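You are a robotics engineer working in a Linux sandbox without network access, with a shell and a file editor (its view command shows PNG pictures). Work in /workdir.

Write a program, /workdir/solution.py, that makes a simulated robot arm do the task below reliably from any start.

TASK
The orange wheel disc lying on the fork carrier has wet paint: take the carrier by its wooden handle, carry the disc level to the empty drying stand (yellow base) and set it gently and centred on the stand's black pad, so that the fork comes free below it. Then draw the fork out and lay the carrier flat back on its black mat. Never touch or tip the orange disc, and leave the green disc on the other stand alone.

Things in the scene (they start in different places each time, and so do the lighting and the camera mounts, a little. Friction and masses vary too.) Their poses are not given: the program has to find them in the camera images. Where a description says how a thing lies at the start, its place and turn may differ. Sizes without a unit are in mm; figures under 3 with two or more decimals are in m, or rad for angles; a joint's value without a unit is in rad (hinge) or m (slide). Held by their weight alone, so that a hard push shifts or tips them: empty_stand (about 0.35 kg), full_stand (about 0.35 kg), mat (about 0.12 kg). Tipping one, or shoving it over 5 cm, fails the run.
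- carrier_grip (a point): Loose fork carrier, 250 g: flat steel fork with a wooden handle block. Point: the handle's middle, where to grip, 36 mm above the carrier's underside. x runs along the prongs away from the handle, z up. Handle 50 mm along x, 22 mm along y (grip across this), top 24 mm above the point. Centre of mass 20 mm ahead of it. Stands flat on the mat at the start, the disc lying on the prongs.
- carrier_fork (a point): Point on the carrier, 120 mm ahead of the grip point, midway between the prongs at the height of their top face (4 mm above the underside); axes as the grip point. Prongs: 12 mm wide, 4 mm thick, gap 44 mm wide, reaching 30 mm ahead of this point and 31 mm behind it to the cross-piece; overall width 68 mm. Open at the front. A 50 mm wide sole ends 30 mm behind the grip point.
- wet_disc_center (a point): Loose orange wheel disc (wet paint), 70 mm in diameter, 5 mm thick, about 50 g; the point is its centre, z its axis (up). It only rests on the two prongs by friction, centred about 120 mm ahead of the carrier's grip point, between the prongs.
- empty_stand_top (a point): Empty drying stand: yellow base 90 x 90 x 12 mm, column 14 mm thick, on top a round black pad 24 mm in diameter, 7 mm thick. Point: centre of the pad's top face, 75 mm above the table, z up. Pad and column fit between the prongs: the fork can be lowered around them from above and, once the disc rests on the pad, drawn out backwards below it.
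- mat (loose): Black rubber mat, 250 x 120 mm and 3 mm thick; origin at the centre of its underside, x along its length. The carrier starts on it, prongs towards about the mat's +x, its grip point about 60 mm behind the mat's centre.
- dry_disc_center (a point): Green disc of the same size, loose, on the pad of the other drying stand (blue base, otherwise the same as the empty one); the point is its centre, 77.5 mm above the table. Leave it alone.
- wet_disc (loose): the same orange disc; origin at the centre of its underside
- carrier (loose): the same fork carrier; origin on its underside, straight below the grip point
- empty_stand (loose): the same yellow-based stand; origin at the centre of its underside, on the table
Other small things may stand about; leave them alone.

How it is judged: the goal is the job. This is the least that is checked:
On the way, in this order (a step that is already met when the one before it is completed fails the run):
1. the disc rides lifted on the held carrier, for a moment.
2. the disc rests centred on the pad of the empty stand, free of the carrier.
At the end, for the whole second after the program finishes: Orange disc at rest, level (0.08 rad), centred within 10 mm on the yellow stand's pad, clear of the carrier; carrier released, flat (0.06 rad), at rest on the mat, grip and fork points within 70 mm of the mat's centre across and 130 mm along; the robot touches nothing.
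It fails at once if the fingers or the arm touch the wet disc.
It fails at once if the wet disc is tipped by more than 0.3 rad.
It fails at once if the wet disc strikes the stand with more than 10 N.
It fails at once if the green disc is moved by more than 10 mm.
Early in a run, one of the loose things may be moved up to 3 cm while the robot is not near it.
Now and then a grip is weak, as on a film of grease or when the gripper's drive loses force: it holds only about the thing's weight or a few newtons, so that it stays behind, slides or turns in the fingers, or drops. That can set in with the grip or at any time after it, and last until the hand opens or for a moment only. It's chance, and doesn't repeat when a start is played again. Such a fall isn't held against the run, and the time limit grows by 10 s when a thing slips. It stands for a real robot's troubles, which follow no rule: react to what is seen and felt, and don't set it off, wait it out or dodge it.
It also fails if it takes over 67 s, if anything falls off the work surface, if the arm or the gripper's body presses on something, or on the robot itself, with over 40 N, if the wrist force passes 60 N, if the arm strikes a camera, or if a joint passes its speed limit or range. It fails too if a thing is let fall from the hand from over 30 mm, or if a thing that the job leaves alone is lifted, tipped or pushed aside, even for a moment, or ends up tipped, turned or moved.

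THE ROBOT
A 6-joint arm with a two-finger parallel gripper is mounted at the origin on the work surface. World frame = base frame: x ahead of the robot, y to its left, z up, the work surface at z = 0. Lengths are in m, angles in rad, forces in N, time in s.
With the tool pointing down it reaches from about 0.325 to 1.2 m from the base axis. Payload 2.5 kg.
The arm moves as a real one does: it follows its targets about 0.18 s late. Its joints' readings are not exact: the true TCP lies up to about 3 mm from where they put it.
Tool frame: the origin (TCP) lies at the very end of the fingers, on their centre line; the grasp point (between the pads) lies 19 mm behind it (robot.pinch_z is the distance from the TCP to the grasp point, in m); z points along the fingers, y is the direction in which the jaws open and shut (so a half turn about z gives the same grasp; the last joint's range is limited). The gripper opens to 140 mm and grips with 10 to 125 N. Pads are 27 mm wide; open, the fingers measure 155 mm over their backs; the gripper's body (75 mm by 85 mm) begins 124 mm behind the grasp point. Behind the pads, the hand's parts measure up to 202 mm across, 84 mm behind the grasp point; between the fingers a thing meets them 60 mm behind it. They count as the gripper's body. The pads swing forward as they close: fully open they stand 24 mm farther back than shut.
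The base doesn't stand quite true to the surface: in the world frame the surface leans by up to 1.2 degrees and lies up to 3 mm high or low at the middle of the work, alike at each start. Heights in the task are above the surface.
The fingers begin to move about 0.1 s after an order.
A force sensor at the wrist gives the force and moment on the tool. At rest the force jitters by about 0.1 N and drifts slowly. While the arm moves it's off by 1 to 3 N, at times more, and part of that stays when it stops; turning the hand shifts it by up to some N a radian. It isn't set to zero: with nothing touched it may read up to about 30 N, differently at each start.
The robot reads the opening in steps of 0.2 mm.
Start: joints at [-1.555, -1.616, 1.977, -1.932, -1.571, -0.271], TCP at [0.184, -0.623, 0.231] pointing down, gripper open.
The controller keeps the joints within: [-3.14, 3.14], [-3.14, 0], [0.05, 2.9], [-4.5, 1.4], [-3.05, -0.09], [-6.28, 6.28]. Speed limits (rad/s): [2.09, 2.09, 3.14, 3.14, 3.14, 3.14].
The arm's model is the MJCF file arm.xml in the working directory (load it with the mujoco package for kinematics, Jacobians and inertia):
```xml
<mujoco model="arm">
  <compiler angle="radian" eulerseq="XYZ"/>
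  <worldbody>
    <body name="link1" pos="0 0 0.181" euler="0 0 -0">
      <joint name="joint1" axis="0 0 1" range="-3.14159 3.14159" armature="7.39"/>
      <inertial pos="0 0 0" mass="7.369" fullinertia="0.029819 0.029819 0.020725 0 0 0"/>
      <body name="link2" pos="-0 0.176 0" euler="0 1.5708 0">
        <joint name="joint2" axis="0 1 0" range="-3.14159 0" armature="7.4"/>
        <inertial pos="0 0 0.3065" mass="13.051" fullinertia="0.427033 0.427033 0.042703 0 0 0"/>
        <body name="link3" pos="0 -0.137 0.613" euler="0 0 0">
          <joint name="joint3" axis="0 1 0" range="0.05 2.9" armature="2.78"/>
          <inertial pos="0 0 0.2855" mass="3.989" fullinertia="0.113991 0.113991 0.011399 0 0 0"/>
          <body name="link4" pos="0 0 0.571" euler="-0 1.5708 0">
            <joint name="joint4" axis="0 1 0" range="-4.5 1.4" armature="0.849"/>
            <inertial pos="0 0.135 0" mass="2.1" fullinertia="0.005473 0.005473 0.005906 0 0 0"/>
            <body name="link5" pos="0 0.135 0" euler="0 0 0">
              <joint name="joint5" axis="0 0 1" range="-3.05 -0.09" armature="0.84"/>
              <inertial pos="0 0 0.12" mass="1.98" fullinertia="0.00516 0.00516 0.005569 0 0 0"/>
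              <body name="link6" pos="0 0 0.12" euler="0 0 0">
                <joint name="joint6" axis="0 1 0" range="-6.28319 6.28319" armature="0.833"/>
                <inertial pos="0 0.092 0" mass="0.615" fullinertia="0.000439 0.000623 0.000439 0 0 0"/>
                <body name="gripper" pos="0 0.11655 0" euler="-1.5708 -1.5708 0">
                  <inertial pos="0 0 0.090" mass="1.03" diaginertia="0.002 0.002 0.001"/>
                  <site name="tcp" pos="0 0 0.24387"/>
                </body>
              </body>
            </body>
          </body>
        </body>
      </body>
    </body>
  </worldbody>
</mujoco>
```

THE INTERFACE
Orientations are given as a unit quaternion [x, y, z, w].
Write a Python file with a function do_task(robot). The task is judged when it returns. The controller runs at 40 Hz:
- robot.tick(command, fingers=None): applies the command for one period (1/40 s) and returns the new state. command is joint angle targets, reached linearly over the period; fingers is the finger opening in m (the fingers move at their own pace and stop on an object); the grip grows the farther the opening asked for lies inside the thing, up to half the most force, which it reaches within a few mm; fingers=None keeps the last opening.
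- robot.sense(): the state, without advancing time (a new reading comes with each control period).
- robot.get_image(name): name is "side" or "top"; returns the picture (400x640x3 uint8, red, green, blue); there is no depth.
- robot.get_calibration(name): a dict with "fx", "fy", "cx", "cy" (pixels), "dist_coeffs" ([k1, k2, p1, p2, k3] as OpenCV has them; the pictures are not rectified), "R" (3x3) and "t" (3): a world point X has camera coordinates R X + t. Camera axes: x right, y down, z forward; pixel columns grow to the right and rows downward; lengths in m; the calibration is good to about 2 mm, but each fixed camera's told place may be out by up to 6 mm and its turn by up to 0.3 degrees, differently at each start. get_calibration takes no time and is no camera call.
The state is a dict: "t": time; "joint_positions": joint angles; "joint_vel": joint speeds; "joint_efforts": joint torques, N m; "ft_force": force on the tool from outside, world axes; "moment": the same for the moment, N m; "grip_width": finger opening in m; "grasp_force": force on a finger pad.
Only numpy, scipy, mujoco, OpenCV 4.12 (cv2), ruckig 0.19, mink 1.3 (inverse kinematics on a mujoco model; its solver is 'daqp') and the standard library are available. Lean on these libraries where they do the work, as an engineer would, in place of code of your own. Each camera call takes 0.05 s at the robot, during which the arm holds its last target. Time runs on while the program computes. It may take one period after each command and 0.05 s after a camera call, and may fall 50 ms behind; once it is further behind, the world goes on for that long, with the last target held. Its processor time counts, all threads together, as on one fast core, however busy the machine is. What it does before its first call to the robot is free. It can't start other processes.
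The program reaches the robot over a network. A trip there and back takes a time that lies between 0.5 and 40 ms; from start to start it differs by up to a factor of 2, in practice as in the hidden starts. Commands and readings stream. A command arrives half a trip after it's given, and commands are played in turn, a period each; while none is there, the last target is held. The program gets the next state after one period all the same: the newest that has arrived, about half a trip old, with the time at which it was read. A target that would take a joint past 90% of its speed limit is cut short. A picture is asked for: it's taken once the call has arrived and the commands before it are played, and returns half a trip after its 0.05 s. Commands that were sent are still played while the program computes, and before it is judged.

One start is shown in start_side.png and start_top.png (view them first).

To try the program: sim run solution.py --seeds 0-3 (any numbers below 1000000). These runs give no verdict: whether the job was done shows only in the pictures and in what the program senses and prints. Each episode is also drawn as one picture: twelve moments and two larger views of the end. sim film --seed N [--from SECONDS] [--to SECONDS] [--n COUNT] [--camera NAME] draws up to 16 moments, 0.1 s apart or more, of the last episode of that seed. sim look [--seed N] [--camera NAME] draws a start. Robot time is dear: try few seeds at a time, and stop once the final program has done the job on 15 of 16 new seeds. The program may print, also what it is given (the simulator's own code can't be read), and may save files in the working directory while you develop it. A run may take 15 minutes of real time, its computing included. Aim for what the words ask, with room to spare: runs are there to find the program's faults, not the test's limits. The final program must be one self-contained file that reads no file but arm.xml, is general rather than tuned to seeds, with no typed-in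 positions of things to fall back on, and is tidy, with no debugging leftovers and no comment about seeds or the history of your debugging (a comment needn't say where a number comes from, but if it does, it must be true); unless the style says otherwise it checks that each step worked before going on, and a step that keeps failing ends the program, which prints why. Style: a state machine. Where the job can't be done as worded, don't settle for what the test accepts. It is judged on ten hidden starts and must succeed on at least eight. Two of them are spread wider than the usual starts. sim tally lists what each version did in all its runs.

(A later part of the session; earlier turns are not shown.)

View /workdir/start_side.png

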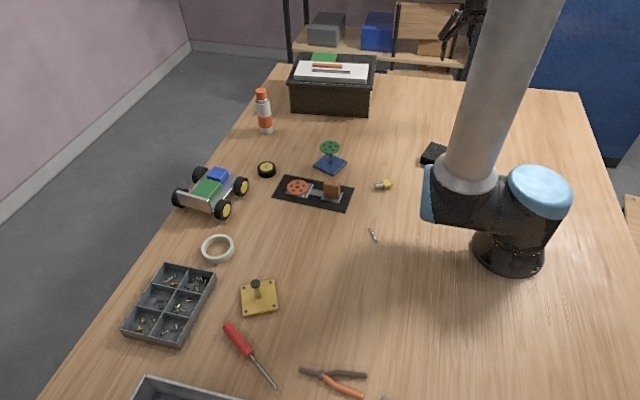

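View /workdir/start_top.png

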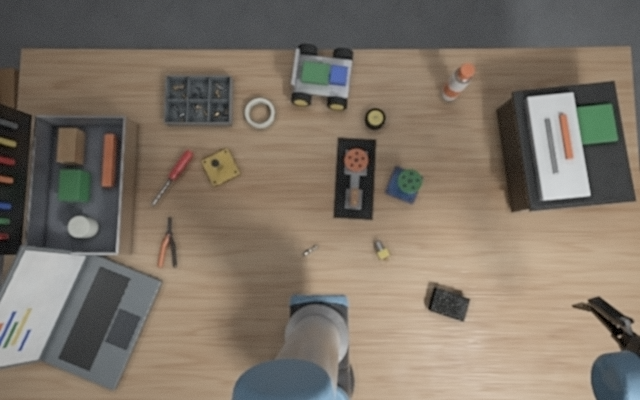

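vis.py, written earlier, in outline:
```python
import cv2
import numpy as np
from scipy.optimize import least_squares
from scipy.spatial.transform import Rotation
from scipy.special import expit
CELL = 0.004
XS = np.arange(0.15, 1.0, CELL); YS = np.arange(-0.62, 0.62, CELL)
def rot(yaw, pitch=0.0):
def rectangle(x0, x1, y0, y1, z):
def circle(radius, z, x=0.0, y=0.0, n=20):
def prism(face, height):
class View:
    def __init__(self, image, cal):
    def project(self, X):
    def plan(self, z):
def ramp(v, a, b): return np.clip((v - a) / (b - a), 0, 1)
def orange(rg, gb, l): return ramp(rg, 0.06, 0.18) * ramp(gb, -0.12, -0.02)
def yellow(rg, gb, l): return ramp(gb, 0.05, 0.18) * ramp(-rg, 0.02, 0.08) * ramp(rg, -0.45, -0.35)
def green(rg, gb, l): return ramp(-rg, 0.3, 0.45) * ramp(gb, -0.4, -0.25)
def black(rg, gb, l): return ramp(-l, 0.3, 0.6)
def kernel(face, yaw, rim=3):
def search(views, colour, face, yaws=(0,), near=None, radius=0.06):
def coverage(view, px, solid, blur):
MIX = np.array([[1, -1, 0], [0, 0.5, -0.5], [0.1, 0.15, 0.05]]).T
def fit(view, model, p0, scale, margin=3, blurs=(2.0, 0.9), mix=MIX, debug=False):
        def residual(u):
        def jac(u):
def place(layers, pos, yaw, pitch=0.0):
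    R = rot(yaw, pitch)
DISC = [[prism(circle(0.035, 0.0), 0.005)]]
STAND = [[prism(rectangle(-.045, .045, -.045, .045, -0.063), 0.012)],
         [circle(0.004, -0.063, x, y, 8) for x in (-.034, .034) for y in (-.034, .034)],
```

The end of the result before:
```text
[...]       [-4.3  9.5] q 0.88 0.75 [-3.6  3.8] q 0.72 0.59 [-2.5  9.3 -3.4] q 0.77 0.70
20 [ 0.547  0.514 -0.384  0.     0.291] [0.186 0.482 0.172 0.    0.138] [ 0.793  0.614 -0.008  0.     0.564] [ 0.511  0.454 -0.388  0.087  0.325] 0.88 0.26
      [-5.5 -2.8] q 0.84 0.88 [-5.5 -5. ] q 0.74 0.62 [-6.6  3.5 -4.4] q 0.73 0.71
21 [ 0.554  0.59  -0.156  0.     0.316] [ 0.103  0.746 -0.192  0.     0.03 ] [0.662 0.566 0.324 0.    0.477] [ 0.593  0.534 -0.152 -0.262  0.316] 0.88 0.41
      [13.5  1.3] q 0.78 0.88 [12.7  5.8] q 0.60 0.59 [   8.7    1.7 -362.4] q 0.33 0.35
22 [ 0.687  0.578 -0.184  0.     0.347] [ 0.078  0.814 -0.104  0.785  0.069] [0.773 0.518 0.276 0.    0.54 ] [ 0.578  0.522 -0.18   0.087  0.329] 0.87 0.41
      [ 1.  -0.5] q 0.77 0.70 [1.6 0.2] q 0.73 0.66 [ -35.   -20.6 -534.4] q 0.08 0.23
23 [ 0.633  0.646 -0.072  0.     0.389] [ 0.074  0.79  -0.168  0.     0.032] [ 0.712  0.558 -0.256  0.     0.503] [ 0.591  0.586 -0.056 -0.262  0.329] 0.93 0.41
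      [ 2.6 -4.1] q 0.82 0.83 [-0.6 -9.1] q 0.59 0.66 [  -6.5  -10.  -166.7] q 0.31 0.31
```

```bash
cd /workdir; cat > dev2.py <<'E'
from vis import *
import pickle,time
np.set_printoptions(precision=2,suppress=True,linewidth=200)
F=pickle.load(open('fit1.pkl','rb'))
def yel(rg,gb,l): return ramp(gb-rg,0.15,0.35)*ramp(gb,0.05,0.15)
for s in range(24):
    d=pickle.load(open(f'data/s{s}.pkl','rb'))
    V=[View(d[c][0],d['cal_'+c]) for c in('top','side')]
    y=search(V,yel,rectangle(-.045,.045,-.045,.045,.012),np.radians(np.arange(0,90,30)))
    r=[]
    for xy,z,rad in((y[1:3],.012,.04),(F[s]['ds'][0][0],.012,.026),(F[s]['gs'][0][0],.08,.026)):
        for v in V:
            m=np.hypot(XS[:,None]-xy[0],YS[None]-xy[1])<rad
            r.append(np.array([np.median(c[m]) for c in v.plan(z)[:2]]))
    print(s,np.array(y),*r)
E
OMP_NUM_THREADS=1 python dev2.py
```

```text
0 [0.61 0.64 0.23 0.52 0.33] [-0.07  0.25] [-0.08  0.32] [0.17 0.06] [0.18 0.11] [-0.53  0.09] [-0.61  0.12]
1 [0.55 0.47 0.32 0.   0.24] [-0.05  0.22] [-0.06  0.32] [0.23 0.02] [0.28 0.07] [-0.52  0.08] [-0.64  0.1 ]
2 [0.21 0.94 0.   1.05 0.13] [-0.57  0.07] [-0.61  0.07] [0.18 0.01] [0.21 0.08] [-0.55  0.07] [-0.57  0.09]
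3 [ 0.32  0.93 -0.01  1.05  0.19] [-0.56  0.09] [-0.66  0.14] [0.23 0.04] [0.23 0.04] [-0.55  0.11] [-0.64  0.13]
4 [0.3  0.92 0.   1.05 0.24] [-0.55  0.09] [-0.54  0.09] [0.24 0.02] [0.23 0.02] [-0.55  0.09] [-0.51  0.07]
5 [0.6  0.58 0.04 0.52 0.29] [-0.04  0.25] [-0.05  0.31] [0.28 0.03] [0.29 0.04] [-0.52  0.09] [-0.6   0.13]
6 [0.36 0.7  0.03 0.   0.26] [-0.01  0.18] [-0.    0.33] [0.18 0.05] [0.22 0.1 ] [-0.46  0.1 ] [-0.59  0.08]
7 [0.36 0.63 0.03 0.   0.24] [-0.02  0.19] [-0.02  0.26] [0.17 0.01] [0.18 0.05] [-0.57  0.09] [-0.59  0.05]
8 [ 0.6   0.51 -0.36  0.    0.27] [-0.05  0.24] [-0.05  0.33] [0.18 0.04] [0.18 0.08] [-0.58  0.13] [-0.49  0.07]
9 [0.38 0.93 0.01 0.52 0.25] [-0.59  0.13] [-0.6   0.13] [0.21 0.06] [ 0.16 -0.  ] [-0.57  0.12] [-0.52  0.1 ]
10 [ 0.42  0.51 -0.27  0.52  0.2 ] [-0.07  0.16] [-0.06  0.27] [0.22 0.01] [ 0.19 -0.01] [-0.47  0.05] [-0.36  0.06]
11 [ 0.28  0.57 -0.34  0.52  0.24] [-0.03  0.15] [-0.01  0.27] [0.24 0.01] [0.2  0.01] [-0.56  0.08] [-0.43  0.03]
12 [ 0.45  0.51 -0.16  1.05  0.29] [-0.03  0.19] [-0.03  0.33] [0.21 0.07] [0.22 0.09] [-0.54  0.1 ] [-0.62  0.09]
13 [0.21 0.44 0.32 1.05 0.19] [-0.01  0.18] [-0.03  0.21] [0.18 0.01] [0.21 0.04] [-0.46  0.06] [-0.59  0.07]
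14 [ 0.37  0.62 -0.22  0.    0.31] [0.01 0.23] [0.02 0.33] [0.26 0.05] [0.26 0.06] [-0.56  0.13] [-0.64  0.14]
15 [ 0.46  0.53 -0.27  0.    0.27] [-0.03  0.19] [-0.03  0.37] [0.25 0.02] [0.29 0.06] [-0.44  0.09] [-0.62  0.12]
16 [0.4  0.52 0.28 0.52 0.22] [-0.01  0.2 ] [-0.01  0.3 ] [0.27 0.02] [0.29 0.04] [-0.53  0.08] [-0.63  0.1 ]
17 [ 0.24  0.93 -0.02  0.    0.22] [-0.32 -0.19] [-0.63  0.14] [0.26 0.03] [ 0.24 -0.  ] [-0.44  0.1 ] [-0.6   0.12]
18 [ 0.36  0.48 -0.16  1.05  0.33] [-0.02  0.17] [-0.01  0.33] [0.26 0.04] [0.26 0.03] [-0.51  0.1 ] [-0.6   0.12]
19 [ 0.43  0.44 -0.21  0.    0.17] [-0.03  0.18] [-0.03  0.28] [0.23 0.02] [ 0.19 -0.04] [-0.47  0.07] [-0.59  0.06]
20 [0.51 0.49 0.18 0.   0.21] [-0.03  0.22] [-0.04  0.29] [0.16 0.03] [0.2  0.08] [-0.55  0.08] [-0.6   0.09]
21 [0.31 0.71 0.03 1.05 0.24] [0.01 0.2 ] [0.01 0.31] [0.18 0.03] [0.21 0.07] [-0.42  0.08] [-0.54  0.06]
22 [ 0.26  0.93 -0.    1.05  0.16] [-0.49  0.08] [-0.52  0.08] [0.2  0.06] [0.18 0.06] [-0.54  0.12] [-0.46  0.1 ]
23 [ 0.27  0.93 -0.    1.05  0.17] [-0.53  0.08] [-0.58  0.08] [ 0.27 -0.02] [ 0.28 -0.  ] [-0.45  0.03] [-0.58  0.13]
```

```bash
cd /workdir; cat > dev3.py <<'E'
from vis import *
import pickle
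F=pickle.load(open('fit1.pkl','rb'))
rows=[]
for s in (18,14,5,7):
    d=pickle.load(open(f'data/s{s}.pkl','rb')); row=[]
    for k,c in enumerate(('top','side')):
        v=View((d[c][0].astype('f4')+d[c][1])/2,d['cal_'+c])
        xy=F[s]['ds'][k][0]; yaw=F[s]['m'][3]
        a=np.arange(-.05,.17,.00025); b=np.arange(.05,-.05,-.00025)
        X=np.stack(np.broadcast_arrays(a[None]-.12,b[:,None],.007),-1)@rot(yaw).T+[*xy,0]
        im=cv2.remap(v.rgb,v.project(X).astype('f4'),None,cv2.INTER_CUBIC).clip(0,255).astype('u1')[...,::-1].copy()
        for x in range(-40,170,10): cv2.line(im,((x+50)*4,0),((x+50)*4,16 if x%50==0 else 8),(0,255,0))
        for y in range(-40,50,10): cv2.line(im,(0,(y+50)*4),(16 if y==0 else 8,(y+50)*4),(0,255,0))
        row.append(im)
    rows.append(np.hstack(row))
cv2.imwrite('z1.png',np.vstack(rows))
E
OMP_NUM_THREADS=1 python dev3.py
```

View /workdir/z1.png

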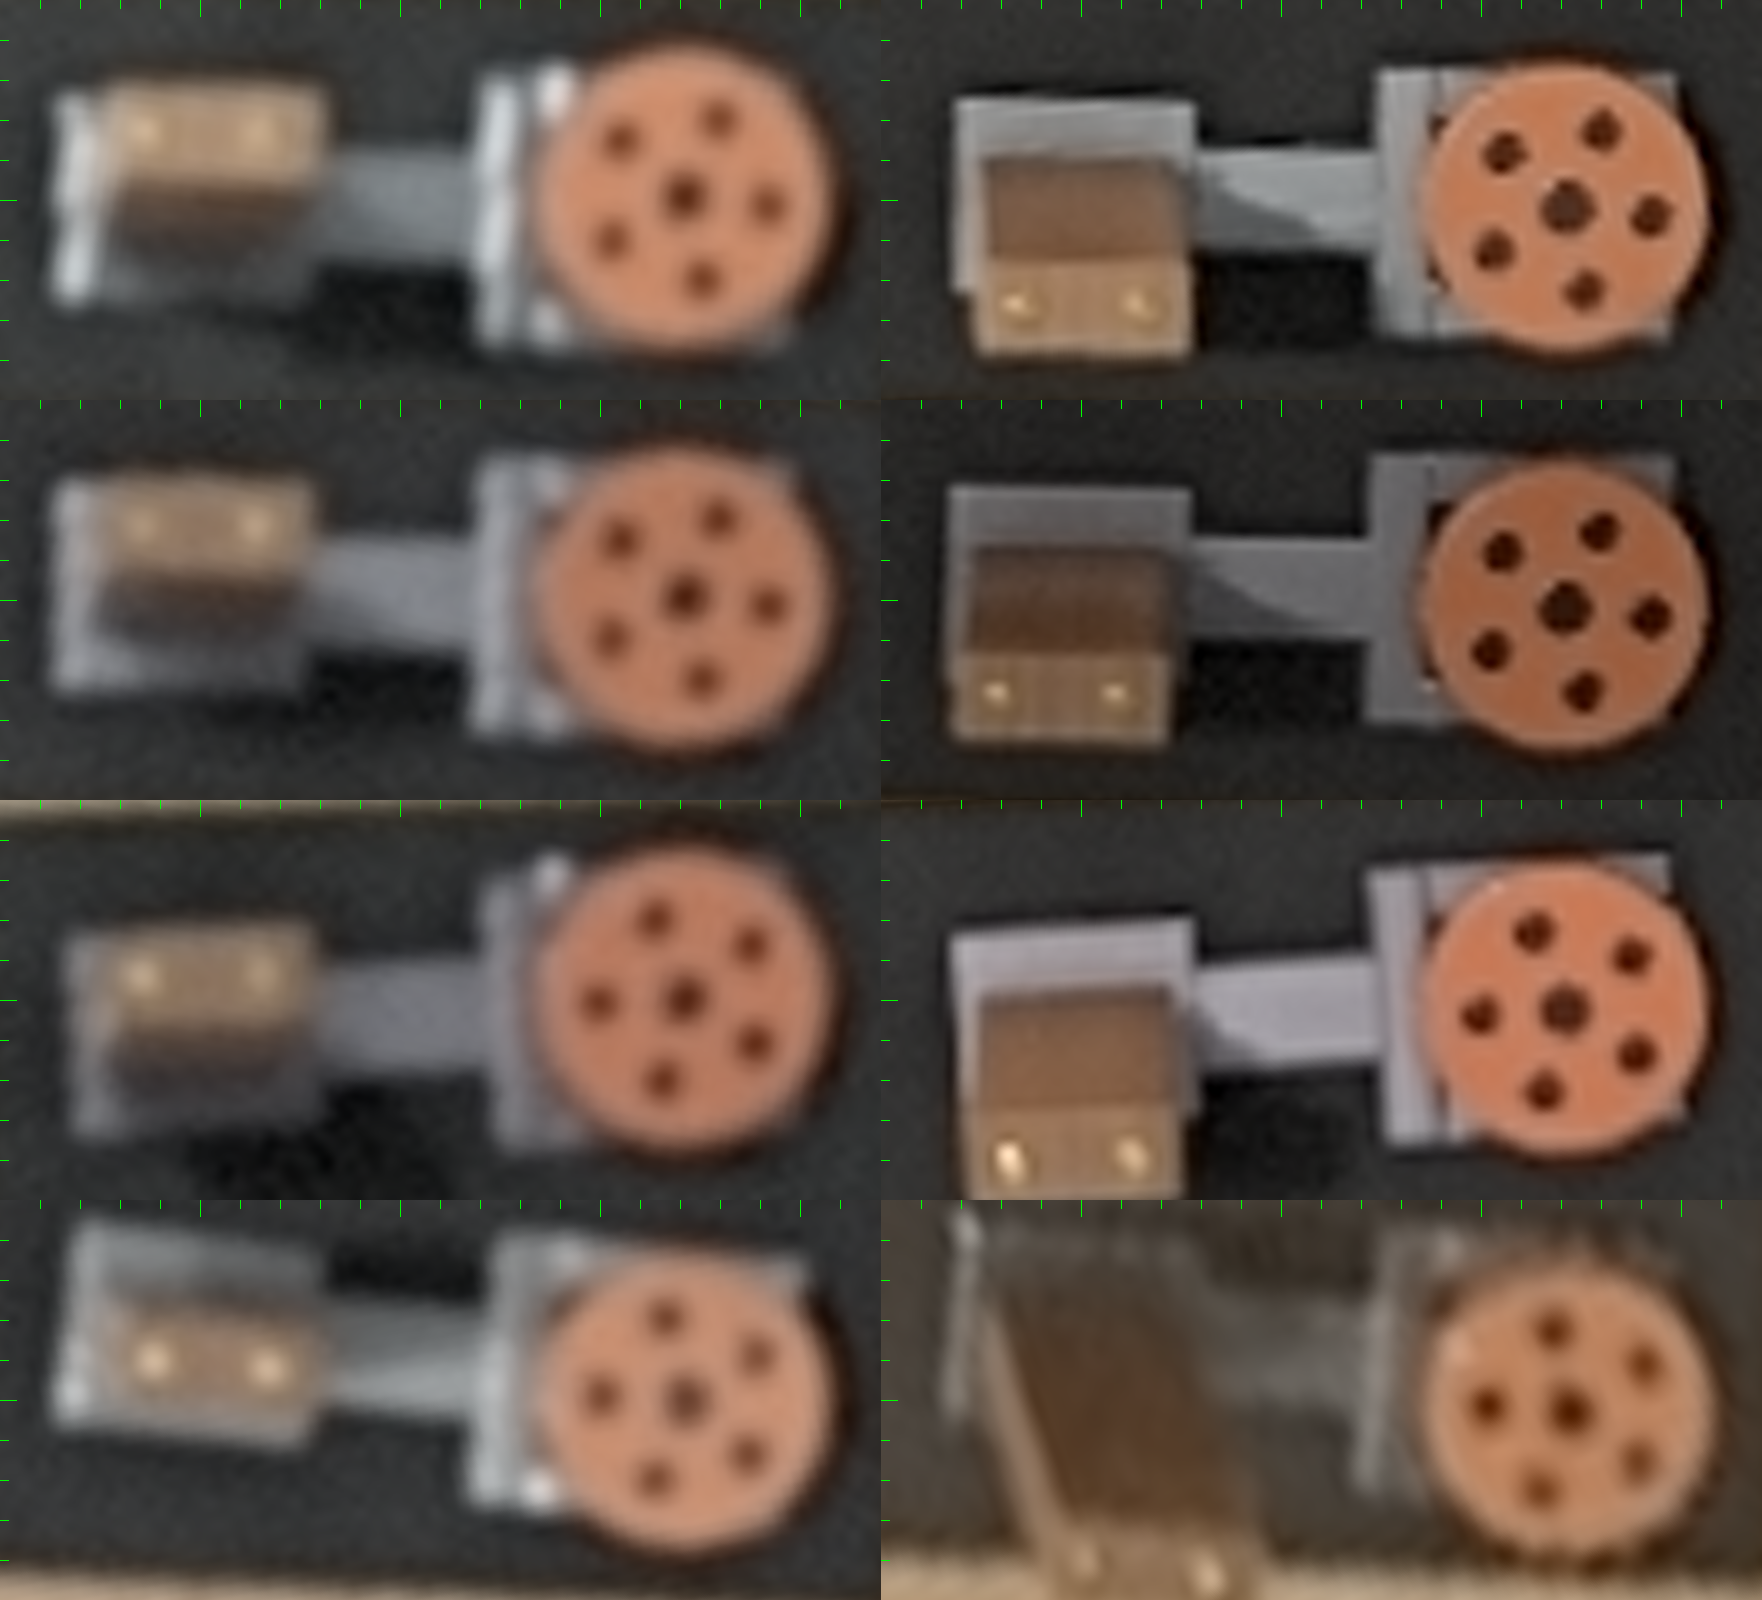

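```bash
cd /workdir; cat > p_vision.py <<'E'
import cv2
import mink
import mujoco
import numpy as np
import ruckig
from scipy.optimize import least_squares
from scipy.special import expit

cv2.setNumThreads(1)

# ---------------------------------------------------------------- geometry
# A pose is (x, y, z, yaw, pitch); a positive pitch lowers the +x end.

MAT_TOP = 0.003
GRIP_HEIGHT = 0.036         # grip point above the carrier's underside
FORK_AHEAD = 0.120          # fork point ahead of the grip point
FORK_THICKNESS = 0.004
HANDLE_WIDTH = 0.022
DISC_RADIUS = 0.035
DISC_THICKNESS = 0.005
PAD_TOP = 0.075


def rotation(yaw, pitch=0.0):
    c, s, cp, sp = np.cos(yaw), np.sin(yaw), np.cos(pitch), np.sin(pitch)
    return np.array([[c * cp, -s, c * sp], [s * cp, c, s * sp], [-sp, 0.0, cp]])


def make_pose(point, yaw=0.0, pitch=0.0):
    return np.array([*point, yaw, pitch], float)


def shifted(pose, ahead=0.0, up=0.0):
    """The pose moved horizontally along its heading and vertically."""
    return pose + [ahead * np.cos(pose[3]), ahead * np.sin(pose[3]), up, 0.0, 0.0]


def wrap(angle):
    return (angle + np.pi) % (2 * np.pi) - np.pi


def rectangle(x0, x1, y0, y1, z=0.0):
    return np.array([[x0, y0, z], [x1, y0, z], [x1, y1, z], [x0, y1, z]])


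def circle(radius, z=0.0, x=0.0, y=0.0, corners=16):
    """A regular polygon with the circle's area."""
    a = np.arange(corners) * 2 * np.pi / corners
    radius /= np.sqrt(np.sinc(2 / corners))
    return np.c_[x + radius * np.cos(a), y + radius * np.sin(a), np.full(corners, z)]


def prism(top_face, depth):
    return np.vstack([top_face, top_face - [0.0, 0.0, depth]])


def placed(model, pose):
    turn = rotation(*pose[3:]).T
    return [[solid @ turn + pose[:3] for solid in layer] for layer in model]


# A model is a list of layers, back to front; a layer is a list of convex solids of one colour.
# Origins: centre of the disc's, the pad's and the mat's top face; the carrier's grip point.
DISC_FACE = circle(DISC_RADIUS)
DISC = [[prism(DISC_FACE, DISC_THICKNESS)]]
HOLE_RING = 0.021
DISC_HOLES = [[circle(0.006, corners=8)]
              + [circle(0.0045, 0.0, x, y, 8)
                 for x, y in HOLE_RING * np.array([[np.cos(a), np.sin(a)]
                                                   for a in np.arange(5) * 2 * np.pi / 5])]]
MAT_FACE = rectangle(-0.125, 0.125, -0.06, 0.06)
MAT = [[prism(MAT_FACE, MAT_TOP)]]
BASE_DROP = 0.063           # the base's top face below the pad's
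BASE_FACE = rectangle(-0.045, 0.045, -0.045, 0.045)
STAND = [[prism(BASE_FACE - [0.0, 0.0, BASE_DROP], 0.012)],
         [circle(0.0035, -BASE_DROP, x, y, 8) for x in (-0.035, 0.035) for y in (-0.035, 0.035)],
         [prism(circle(0.007, -0.007, corners=8), 0.056)],
         [prism(circle(0.012, corners=12), 0.007)]]
PRONG_TOP = FORK_THICKNESS - GRIP_HEIGHT
STEEL = [prism(rectangle(*sides, PRONG_TOP), FORK_THICKNESS) for sides in (
    (-0.030, 0.030, -0.025, 0.025), (0.030, 0.075, -0.012, 0.012), (0.075, 0.089, -0.034, 0.034),
    (0.089, 0.150, 0.022, 0.034), (0.089, 0.150, -0.034, -0.022))]
HANDLE_TOP = rectangle(-0.025, 0.025, -0.011, 0.011, 0.024)
CARRIER = [STEEL, [prism(HANDLE_TOP, 0.056)], [HANDLE_TOP]]

# ------------------------------------------------------------------ vision

CAMERAS = ("top", "side")
CELL = 0.004                                # grid step of plan views
WORK_CENTRE, WORK_RADIUS = np.array([0.58, 0.0]), (0.32, 0.56)
# Colour channels that a fit compares, as mixes of red, green and blue.
HUE = np.array([[1.0, -1.0, 0.0], [0.0, 0.5, -0.5], [0.08, 0.1, 0.02]]).T
HUE_AND_SHADE = np.array([[1.0, -1.0, 0.0], [0.0, 0.7, -0.7], [0.2, 0.25, 0.05]]).T
SHADE = np.array([[0.4, 0.2, 0.0]]).T


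def ramp(value, low, high):
    return np.clip((value - low) / (high - low), 0.0, 1.0)


# Colour scores, from log(red / green), log(green / blue) and log(brightness), all relative to
# the table's. The two ratios hardly change with the lighting or in shadows.
def orange(rg, gb, light):
    return ramp(rg, 0.05, 0.16) * ramp(gb, -0.16, -0.06)


def yellow(rg, gb, light):
    return ramp(gb, 0.06, 0.14) * ramp(-abs(rg + 0.03), -0.18, -0.1)


def green(rg, gb, light):
    return ramp(-rg, 0.25, 0.38) * ramp(gb, -0.25, -0.1)


def black(rg, gb, light):
    return ramp(-light, 0.3, 0.6)


def not_table(rg, gb, light):
    return np.maximum(ramp(np.hypot(rg, gb), 0.1, 0.16), ramp(-light, 0.8, 1.0))


def grid(centre, radius, z):
    """World points of a horizontal grid; the first axis runs along x, the second along y."""
    x, y = (c + np.arange(-r, r, CELL) for c, r in zip(centre, np.broadcast_to(radius, 2)))
    return np.stack(np.broadcast_arrays(x[:, None], y[None], z), -1)


def round_brush(radius):
    return cv2.getStructuringElement(cv2.MORPH_ELLIPSE, (2 * radius + 1,) * 2)


def shape_kernel(face, yaw, rim=3):
    """A filter that gives the mean inside a shape less the mean of a rim around it."""
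    corners = (face @ rotation(yaw).T)[:, 1::-1] / CELL
    half = int(np.abs(corners).max()) + rim + 2
    inside = np.zeros((2 * half + 1,) * 2, np.uint8)
    cv2.fillConvexPoly(inside, np.int32(np.round((corners + half) * 16)), 1, shift=4)
    around = cv2.dilate(inside, round_brush(rim)) - inside
    return np.float32(inside / inside.sum() - around / around.sum())


class View:
    """One picture with its camera's calibration."""

    def __init__(self, image, calibration):
        self.rgb = np.float32(image)
        self.R, self.t = np.array(calibration["R"]), np.array(calibration["t"])
        self.focal = np.array([calibration["fx"], calibration["fy"]])
        self.centre = np.array([calibration["cx"], calibration["cy"]])
        self.distortion = calibration["dist_coeffs"]
        self.eye = -self.R.T @ self.t
        table = self.sample(grid(WORK_CENTRE, (0.2, 0.45), 0.0)[::4, ::4])
        self.table = np.median(table.reshape(-1, 3), axis=0)

    def project(self, points):
        local = points @ self.R.T + self.t
        x, y = local[..., 0] / local[..., 2], local[..., 1] / local[..., 2]
        k1, k2, p1, p2, k3 = self.distortion
        r2 = x * x + y * y
        gain = 1 + r2 * (k1 + r2 * (k2 + r2 * k3)) + 2 * (p1 * y + p2 * x)
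        return np.stack([x * gain + p2 * r2, y * gain + p1 * r2], -1) * self.focal + self.centre

    def sample(self, points):
        return cv2.remap(self.rgb, np.float32(self.project(points)), None, cv2.INTER_LINEAR,
                         borderMode=cv2.BORDER_REPLICATE)

    def score(self, colour, points):
        r, g, b = np.moveaxis(np.log((self.sample(points) + 8) / (self.table + 8)), -1, 0)
        return np.float32(colour(r - g, g - b, (r + g + b) / 3))

    def mask(self, model, margin):
        mask = np.zeros(self.rgb.shape[:2], np.uint8)
        for layer in model:
            for solid in layer:
                cv2.fillConvexPoly(mask, cv2.convexHull(np.int32(np.round(self.project(solid)))), 1)
        return cv2.dilate(mask, round_brush(margin)) > 0

    def coverage(self, pixels, solid, blur):
        """How far each pixel is covered by the blurred outline of a convex solid."""
        corners = self.project(solid)
        corners = corners[cv2.convexHull(np.float32(corners), returnPoints=False)[:, 0]]
        edges = np.roll(corners, -1, axis=0) - corners
        normals = edges[:, ::-1] * [1, -1] / (np.linalg.norm(edges, axis=1)[:, None] + 1e-12)
        outside = (normals @ pixels.T - (normals * corners).sum(1)[:, None]).max(0)
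        return expit(-1.7 * outside / blur)

    def fit(self, model, pose, free, channels, blurs=(2.0, 0.9), hidden=(), within=None):
        """Moves a model until its drawing matches the picture; each layer finds its own colour.

        free: the directions in which the pose may change, one per row, each about 1 mm long.
        hidden: a placed model whose pixels are left out. within: a model that bounds the pixels.
        Returns the pose and the share of the picture's variance that the drawing explains.
        """
        for blur in blurs:
            used = (self.mask(placed(within, pose), 0) if within
                    else self.mask(placed(model, pose), int(2.5 + blur)))
            rows, columns = np.nonzero(used & ~self.mask(hidden, 2))
            if len(rows) < 30:
                return pose, 0.0
            pixels = np.float64(np.c_[columns, rows])
            image = cv2.GaussianBlur(self.rgb, (0, 0), blur - 0.3) if blur > 1 else self.rgb
            seen = image[rows, columns] @ channels

            def residual(step):
                shares, rest = [], np.ones(len(pixels))
                for layer in placed(model, pose + step @ free)[::-1]:
                    cover = np.minimum(sum(self.coverage(pixels, s, blur) for s in layer), 1.0)
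                    shares.append(cover * rest)
                    rest = rest * (1 - cover)
                shares = np.array(shares + [rest])
                colours = np.linalg.solve(shares @ shares.T + 1e-3 * np.eye(len(shares)),
                                          shares @ seen)
                return (seen - shares.T @ colours).ravel()

            def jacobian(step):
                here = residual(step)
                return np.array([residual(step + d) - here for d in 0.1 * np.eye(len(free))]).T / 0.1

            result = least_squares(residual, np.zeros(len(free)), jacobian, loss="soft_l1",
                                   f_scale=4.0, x_scale=5.0, ftol=2e-3, max_nfev=8)
            pose = pose + result.x @ free
        return pose, 1 - np.sum(result.fun ** 2) / (np.sum((seen - seen.mean(0)) ** 2) + 1e-9)


SLIDE = np.array([[0.001, 0, 0, 0, 0], [0, 0.001, 0, 0, 0]])
SLIDE_AND_TURN = np.vstack([SLIDE, [0, 0, 0, 0.02, 0]])


def search(views, colour, face, z, yaws=(0.0,), centre=WORK_CENTRE, radius=WORK_RADIUS):
    """The best match for a flat shape of a colour at height z: its pose and its contrast."""
    border = int(np.linalg.norm(face, axis=1).max() / CELL) + 4
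    points = grid(centre, np.add(radius, border * CELL), z)
    plan = np.mean([view.score(colour, points) for view in views], axis=0)
    inner = (slice(border, -border),) * 2
    matches = np.array([cv2.filter2D(plan, -1, shape_kernel(face, yaw))[inner] for yaw in yaws])
    k, i, j = np.unravel_index(matches.argmax(), matches.shape)
    return make_pose(points[inner][i, j], yaws[k]), matches[k, i, j]


# Each see_ function looks near a guess in one view, at the guess's height. It returns the pose
# there, or None if the thing isn't clearly seen.
def see_disc(view, guess, radius=0.04):
    pose, contrast = search([view], orange, DISC_FACE, guess[2], centre=guess[:2], radius=radius)
    if contrast < 0.2:
        return None
    pose, _ = view.fit(DISC, pose, SLIDE, HUE, blurs=(1.2,))
    # The holes don't depend on the background, so they give the final place.
    ring = circle(HOLE_RING, corners=40)
    shade = view.sample((ring + pose[:3])[None])[0, :, 0]
    pose[3] = np.angle(-shade @ np.exp(5j * np.arctan2(ring[:, 1], ring[:, 0]))) / 5
    pose, match = view.fit(DISC_HOLES, pose, SLIDE_AND_TURN, SHADE, blurs=(0.9,),
                           within=[[circle(0.027)]])
    DBG.append(('disc', round(float(contrast), 2), round(match, 2)))
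    return make_pose(pose[:3]) if match > 0.4 else None


def see_stand(view, guess, radius=0.045, hidden=()):
    pose, contrast = search([view], yellow, BASE_FACE, guess[2] - BASE_DROP,
                            np.arange(6) * np.pi / 12, guess[:2], radius)
    if contrast < 0.2:
        return None
    pose, match = view.fit(STAND, shifted(pose, up=BASE_DROP), SLIDE_AND_TURN, HUE, hidden=hidden)
    DBG.append(('stand', round(float(contrast), 2), round(match, 2)))
    return pose if match > 0.5 else None


def see_mat(view, guess, radius=0.045):
    pose, contrast = search([view], black, MAT_FACE, guess[2], guess[3] + np.linspace(-0.3, 0.3, 7),
                            guess[:2], radius)
    if contrast < 0.25:
        return None
    pose, match = view.fit(MAT, pose, SLIDE_AND_TURN * [1, 1, 1, 0.5, 1], HUE_AND_SHADE, blurs=(1.5,),
                           hidden=placed([[MAT_FACE * [0.8, 0.65, 1]]], pose))
    DBG.append(('mat', round(float(contrast), 2), round(match, 2)))
    return pose if match > 0.5 else None


def see_loaded_carrier(view, disc, yaw):
    """The carrier under a disc that this view has seen."""
    tries = [shifted(make_pose(disc[:3], yaw + turn), -FORK_AHEAD, -DISC_THICKNESS - PRONG_TOP)
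             for turn in (0.0, -0.15, 0.15)]
    pose, match = max((view.fit(CARRIER, start, SLIDE_AND_TURN * [1, 1, 1, 0.5, 1], HUE_AND_SHADE,
                                hidden=placed(DISC, disc)) for start in tries), key=lambda f: f[1])
    DBG.append(('carrier', round(match, 2)))
    return pose if match > 0.4 else None


def triangulate(views, points):
    """The point nearest to the lines of sight through each view's point."""
    lines = [(view.eye, (point[:3] - view.eye) / np.linalg.norm(point[:3] - view.eye))
             for view, point in zip(views, points)]
    across = [np.eye(3) - np.outer(direction, direction) for _, direction in lines]
    return np.linalg.solve(sum(across), sum(a @ eye for a, (eye, _) in zip(across, lines)))

DBG = []
E
cat > dev4.py <<'E'
from p_vision import *
import pickle,time
np.set_printoptions(precision=3,suppress=True,linewidth=220)
out={}
for s in range(24):
    d=pickle.load(open(f'data/s{s}.pkl','rb')); DBG.clear()
    T=[time.process_time()]
    V=[View(d[c][0],d['cal_'+c]) for c in('top','side')]
    o,so=search(V,orange,DISC_FACE,.012); y,sy=search(V,yellow,BASE_FACE,.012,np.arange(3)*np.pi/6); g,sg=search(V,green,DISC_FACE,.08)
    m,sm=search(V,black,MAT_FACE,.003,np.arange(-9,9)*np.pi/18,o[:2],0.1); T.append(time.process_time())
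    D=[see_disc(v,o) for v in V]; T.append(time.process_time())
    S=[see_stand(v,shifted(y,up=BASE_DROP)) for v in V]; T.append(time.process_time())
    M=[see_mat(v,m) for v in V]; T.append(time.process_time())
    C=[see_loaded_carrier(v,dd,mm[3]) for v,dd,mm in zip(V,D,M)]; T.append(time.process_time())
    print(s,np.array([so,sy,sg,sm]),g[:2],np.diff(T),[a[1:] for a in DBG])
    off=[(rotation(c[3]).T@(dd-c)[:3]*1000)[:2].round(1) for c,dd in zip(C,D)]
    st=[p-[0,0,BASE_DROP,0,0] for p in S]
    print('    disc',triangulate(V,D),'base',triangulate(V,st),'discoff',*off,'yawC',np.degrees([c[3] for c in C]).round(1),'yawM',np.degrees([c[3] for c in M]).round(1),'dx',np.round([(A[0]-A[1])[0]*1000 for A in(D,S,M,C)],1))
    out[s]=(triangulate(V,D),triangulate(V,st),D,S,M,C)
pickle.dump(out,open('fit2.pkl','wb'))
A=np.array([out[s][k] for s in out for k in(0,1)]); X=np.c_[np.ones(len(A)),A[:,0]-.55,A[:,1]]
c=np.linalg.lstsq(X,A[:,2]-.012,rcond=None)[0]; print(c*1000,np.std(A[:,2]-.012-X@c))
E
OMP_NUM_THREADS=1 python dev4.py
```

```text
0 [0.564 0.634 0.773 0.571] [0.588 0.   ] [0.406 0.117 0.347 0.189 0.997] [(0.72, np.float64(0.96)), (0.56, np.float64(0.85)), (0.8, np.float64(0.84)), (0.8, np.float64(0.82)), (0.6, np.float64(0.98)), (0.7, np.float64(0.89)), (np.float64(0.79),), (np.float64(0.63),)]
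    disc [ 0.571 -0.336  0.003] base [0.642 0.231 0.013] discoff [123.1   0.4] [120.3   2.4] yawC [-14.1 -12. ] yawM [-16.7 -15.8] dx [8.  8.8 7.  6.6]
1 [0.639 0.696 0.796 0.63 ] [0.564 0.044] [0.33  0.093 0.238 0.143 0.565] [(0.74, np.float64(0.96)), (0.63, np.float64(0.73)), (0.83, np.float64(0.74)), (0.77, np.float64(0.88)), (0.63, np.float64(0.93)), (0.69, np.float64(0.85)), (np.float64(0.92),), (np.float64(0.52),)]
    disc [ 0.599 -0.315  0.019] base [0.465 0.328 0.033] discoff [121.   -1.1] [120.1 -17. ] yawC [ 5.5 22.1] yawM [8.2 8.5] dx [-2.3 -3.9 -2.4 -5.2]
2 [0.618 0.668 0.759 0.596] [ 0.592 -0.012] [0.284 0.08  0.261 0.136 0.771] [(0.74, np.float64(0.95)), (0.63, np.float64(0.79)), (0.74, np.float64(0.72)), (0.69, np.float64(0.68)), (0.62, np.float64(0.94)), (0.74, np.float64(0.84)), (np.float64(0.91),), (np.float64(0.51),)]
    disc [ 0.61  -0.316  0.   ] base [0.531 0.391 0.013] discoff [123.7  -3.6] [117.8 -28.8] yawC [-5.5 24.5] yawM [-1.3 -0.6] dx [-1.3 -1.5 -1.8 -4.9]
3 [0.73  0.571 0.85  0.562] [0.588 0.02 ] [0.368 0.115 0.228 0.139 0.542] [(0.72, np.float64(0.97)), (0.74, np.float64(0.96)), (0.6, np.float64(0.69)), (0.68, np.float64(0.75)), (0.65, np.float64(0.96)), (0.68, np.float64(0.98)), (np.float64(0.89),), (np.float64(0.72),)]
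    disc [0.545 0.241 0.014] base [ 0.506 -0.241  0.013] discoff [124.8   1.2] [123.7   0.7] yawC [-13.8 -13.8] yawM [-15.2 -14.8] dx [-0.5  0.3 -0.2 -1.7]
4 [0.703 0.584 0.847 0.598] [0.512 0.264] [0.288 0.074 0.272 0.149 0.625] [(0.75, np.float64(0.89)), (0.66, np.float64(0.91)), (0.73, np.float64(0.75)), (0.74, np.float64(0.65)), (0.6, np.float64(0.84)), (0.66, np.float64(0.83)), (np.float64(0.75),), (np.float64(0.85),)]
    disc [0.598 0.061 0.008] base [ 0.507 -0.139  0.009] discoff [120.4   2. ] [117.6   2.2] yawC [-9.  -7.4] yawM [-12.6 -11.4] dx [-3.5 -5.5 -3.8 -5.9]
5 [0.755 0.7   0.819 0.616] [ 0.544 -0.272] [0.284 0.082 0.329 0.187 0.662] [(0.7, np.float64(0.97)), (0.81, np.float64(0.97)), (0.77, np.float64(0.82)), (0.67, np.float64(0.82)), (0.64, np.float64(0.97)), (0.6, np.float64(0.96)), (np.float64(0.8),), (np.float64(0.88),)]
    disc [0.512 0.32  0.017] base [0.579 0.039 0.014] discoff [123.7  -1.8] [121.7   0.2] yawC [13.7 13.4] yawM [11.6 12.2] dx [-0.2 -2.6  0.  -2.5]
6 [0.593 0.694 0.843 0.558] [0.584 0.26 ] [0.282 0.082 0.195 0.131 0.685] [(0.72, np.float64(0.95)), (0.56, np.float64(0.85)), (0.82, np.float64(0.78)), (0.77, np.float64(0.7)), (0.55, np.float64(0.95)), (0.68, np.float64(0.88)), (np.float64(0.8),), (np.float64(0.38),)]
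Traceback (most recent call last):
  File "/workdir/dev4.py", line 16, in <module>
    off=[(rotation(c[3]).T@(dd-c)[:3]*1000)[:2].round(1) for c,dd in zip(C,D)]
                   ~^^^
TypeError: 'NoneType' object is not subscriptable
```

```bash
cd /workdir; sed -i 's/return pose if match > 0.4 else None\n\n\ndef tri//' p_vision.py; python - <<'E'
s=open('p_vision.py').read()
s=s.replace("""    DBG.append(('carrier', round(match, 2)))
    return pose if match > 0.4 else None""","""    DBG.append(('carrier', round(match, 2)))
    return pose if match > 0.1 else None""").replace("round(match, 2)","round(float(match), 2)").replace("(0.0, -0.15, 0.15)","(0.0,)")
open('p_vision.py','w').write(s)
E
cat >> dev4.py <<'E'
tiles=[]
for s in out:
    d=pickle.load(open(f'data/s{s}.pkl','rb')); v=View(d['top'][0],d['cal_top']); c=out[s][5][0]
    u=np.int32(v.project(shifted(c,.06)[:3])); k=6; o=u-[25,42]
    im=cv2.resize(d['top'][0][o[1]:o[1]+84,o[0]:o[0]+50,::-1],None,fx=k,fy=k,interpolation=cv2.INTER_CUBIC)
    for L in placed([STEEL,[HANDLE_TOP]],c):
        for so in L: cv2.polylines(im,[np.int32((v.project(so[:4])-o+.5)*k)],True,(0,255,0))
    tiles.append(im)
cv2.imwrite('z1.png',np.vstack([np.hstack(tiles[i*8:i*8+8]) for i in range(3)]))
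E
OMP_NUM_THREADS=1 python dev4.py
```

View /workdir/z1.png

```text
0 [0.564 0.634 0.773 0.571] [0.588 0.   ] [0.296 0.087 0.298 0.132 0.192] [(0.72, 0.96), (0.56, 0.85), (0.8, 0.84), (0.8, 0.82), (0.6, 0.98), (0.7, 0.89), (0.79,), (0.54,)]
    disc [ 0.571 -0.336  0.003] base [0.642 0.231 0.013] discoff [123.1   0.4] [112.   34.1] yawC [-14.1 -16.5] yawM [-16.7 -15.8] dx [8.  8.8 7.  5.5]
1 [0.639 0.696 0.796 0.63 ] [0.564 0.044] [0.285 0.095 0.284 0.168 0.151] [(0.74, 0.96), (0.63, 0.73), (0.83, 0.74), (0.77, 0.88), (0.63, 0.93), (0.69, 0.85), (0.92,), (0.43,)]
    disc [ 0.599 -0.315  0.019] base [0.465 0.328 0.033] discoff [121.   -1.1] [119.2 -26.7] yawC [ 5.5 27.1] yawM [8.2 8.5] dx [-2.3 -3.9 -2.4 -4.7]
2 [0.618 0.668 0.759 0.596] [ 0.592 -0.012] [0.275 0.079 0.252 0.131 0.207] [(0.74, 0.95), (0.63, 0.79), (0.74, 0.72), (0.69, 0.68), (0.62, 0.94), (0.74, 0.84), (0.91,), (0.51,)]
    disc [ 0.61  -0.316  0.   ] base [0.531 0.391 0.013] discoff [123.7  -3.6] [117.8 -28.8] yawC [-5.5 24.5] yawM [-1.3 -0.6] dx [-1.3 -1.5 -1.8 -4.9]
3 [0.73  0.571 0.85  0.562] [0.588 0.02 ] [0.28  0.087 0.199 0.138 0.128] [(0.72, 0.97), (0.74, 0.96), (0.6, 0.69), (0.68, 0.75), (0.65, 0.96), (0.68, 0.98), (0.89,), (0.72,)]
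    disc [0.545 0.241 0.014] base [ 0.506 -0.241  0.013] discoff [124.8   1.2] [123.7   0.7] yawC [-13.8 -13.8] yawM [-15.2 -14.8] dx [-0.5  0.3 -0.2 -1.7]
4 [0.703 0.584 0.847 0.598] [0.512 0.264] [0.274 0.072 0.26  0.139 0.158] [(0.75, 0.89), (0.66, 0.91), (0.73, 0.75), (0.74, 0.65), (0.6, 0.84), (0.66, 0.83), (0.74,), (0.71,)]
    disc [0.598 0.061 0.008] base [ 0.507 -0.139  0.009] discoff [120.4   2. ] [117.8   2.4] yawC [-9.  -7.6] yawM [-12.6 -11.4] dx [-3.5 -5.5 -3.8 -5.6]
5 [0.755 0.7   0.819 0.616] [ 0.544 -0.272] [0.282 0.08  0.216 0.14  0.127] [(0.7, 0.97), (0.81, 0.97), (0.77, 0.82), (0.67, 0.82), (0.64, 0.97), (0.6, 0.96), (0.8,), (0.88,)]
    disc [0.512 0.32  0.017] base [0.579 0.039 0.014] discoff [123.7  -1.8] [121.6   0.2] yawC [13.7 13.4] yawM [11.6 12.2] dx [-0.2 -2.6  0.  -2.5]
6 [0.593 0.694 0.843 0.558] [0.584 0.26 ] [0.279 0.081 0.195 0.135 0.225] [(0.72, 0.95), (0.56, 0.85), (0.82, 0.78), (0.77, 0.7), (0.55, 0.95), (0.68, 0.88), (0.8,), (0.31,)]
    disc [ 0.616 -0.322  0.007] base [0.701 0.02  0.012] discoff [124.8   0.9] [122.   13.1] yawC [-7.2 -3.5] yawM [-4.2 -4. ] dx [-0.9 -4.1 -0.6 -2.3]
7 [0.665 0.698 0.854 0.599] [0.56  0.312] [0.383 0.135 0.351 0.184 0.326] [(0.74, 0.97), (0.6, 0.9), (0.78, 0.73), (0.72, 0.62), (0.58, 0.97), (0.66, 0.88), (0.83,), (0.52,)]
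    disc [ 0.575 -0.228  0.008] base [0.636 0.021 0.009] discoff [125.6  -0.7] [105.7  53.6] yawC [-16.7 -21.2] yawM [-12.7 -12.1] dx [-3.  -3.3 -3.  -5.1]
8 [0.642 0.619 0.838 0.621] [0.568 0.224] [0.372 0.143 0.337 0.186 0.309] [(0.74, 0.92), (0.62, 0.91), (0.83, 0.77), (0.59, 0.79), (0.6, 0.97), (0.65, 0.93), (0.87,), (0.54,)]
    disc [ 0.685 -0.062  0.018] base [ 0.514 -0.36   0.019] discoff [123.8   1. ] [123.2 -11.5] yawC [ 7.4 29.7] yawM [9.7 9.8] dx [ 3.4  2.9  3.3 -6.6]
9 [0.677 0.563 0.655 0.499] [0.6   0.016] [0.377 0.084 0.224 0.139 0.149] [(0.77, 0.96), (0.7, 0.97), (0.77, 0.76), (0.7, 0.56), (0.59, 0.96), (0.55, 0.93), (0.8,), (0.61,)]
    disc [0.506 0.271 0.007] base [ 0.514 -0.204 -0.004] discoff [123.6  -0.2] [120.2   1.3] yawC [7.4 7.8] yawM [5.3 6. ] dx [7.9 4.9 7.6 4.3]
10 [0.75  0.572 0.669 0.534] [ 0.644 -0.028] [0.28  0.073 0.251 0.14  0.179] [(0.77, 0.93), (0.74, 0.92), (0.7, 0.78), (0.69, 0.79), (0.62, 0.95), (0.48, 0.83), (0.85,), (0.7,)]
    disc [0.63  0.217 0.005] base [ 0.519 -0.291  0.002] discoff [123.5   1.6] [120.4   1.4] yawC [12.8 14.8] yawM [9.1 9.7] dx [ 2.   0.2  2.1 -2. ]
11 [0.607 0.574 0.738 0.573] [0.54  0.268] [0.284 0.084 0.28  0.148 0.204] [(0.73, 0.87), (0.69, 0.84), (0.66, 0.75), (0.64, 0.72), (0.72, 0.89), (0.73, 0.79), (0.87,), (0.46,)]
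    disc [ 0.625 -0.069  0.015] base [ 0.565 -0.349  0.013] discoff [123.4  -1. ] [120.5 -23.1] yawC [ 1.1 27.6] yawM [4. 4.] dx [-13.  -12.1 -13.1 -18.8]
12 [0.7   0.533 0.88  0.587] [0.512 0.28 ] [0.282 0.079 0.256 0.145 0.265] [(0.75, 0.98), (0.67, 0.94), (0.67, 0.84), (0.52, 0.85), (0.6, 0.96), (0.57, 0.86), (0.85,), (0.51,)]
    disc [0.636 0.067 0.014] base [ 0.503 -0.169  0.017] discoff [122.3  -0.3] [118.8   1. ] yawC [-12.8 -11. ] yawM [-8.9 -8. ] dx [-2.1 -4.1 -1.8 -4.5]
13 [0.589 0.684 0.82  0.681] [0.624 0.004] [0.37  0.074 0.248 0.166 0.311] [(0.74, 0.83), (0.59, 0.86), (0.77, 0.69), (0.72, 0.71), (0.7, 0.92), (0.78, 0.85), (0.89,), (0.49,)]
    disc [ 0.536 -0.208  0.014] base [0.446 0.32  0.024] discoff [121.9   0.7] [127.3   0.1] yawC [ 3.5 16.1] yawM [-2.4 -2. ] dx [8.  7.1 8.3 8.6]
14 [0.703 0.593 0.884 0.532] [ 0.628 -0.04 ] [0.314 0.072 0.247 0.141 0.159] [(0.75, 0.96), (0.79, 0.94), (0.77, 0.76), (0.61, 0.38), (0.6, 0.94), (0.6, 0.96), (0.79,), (0.86,)]
Traceback (most recent call last):
  File "/workdir/dev4.py", line 17, in <module>
    st=[p-[0,0,BASE_DROP,0,0] for p in S]
        ~^~~~~~~~~~~~~~~~~~~~
TypeError: unsupported operand type(s) for -: 'NoneType' and 'list'
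```

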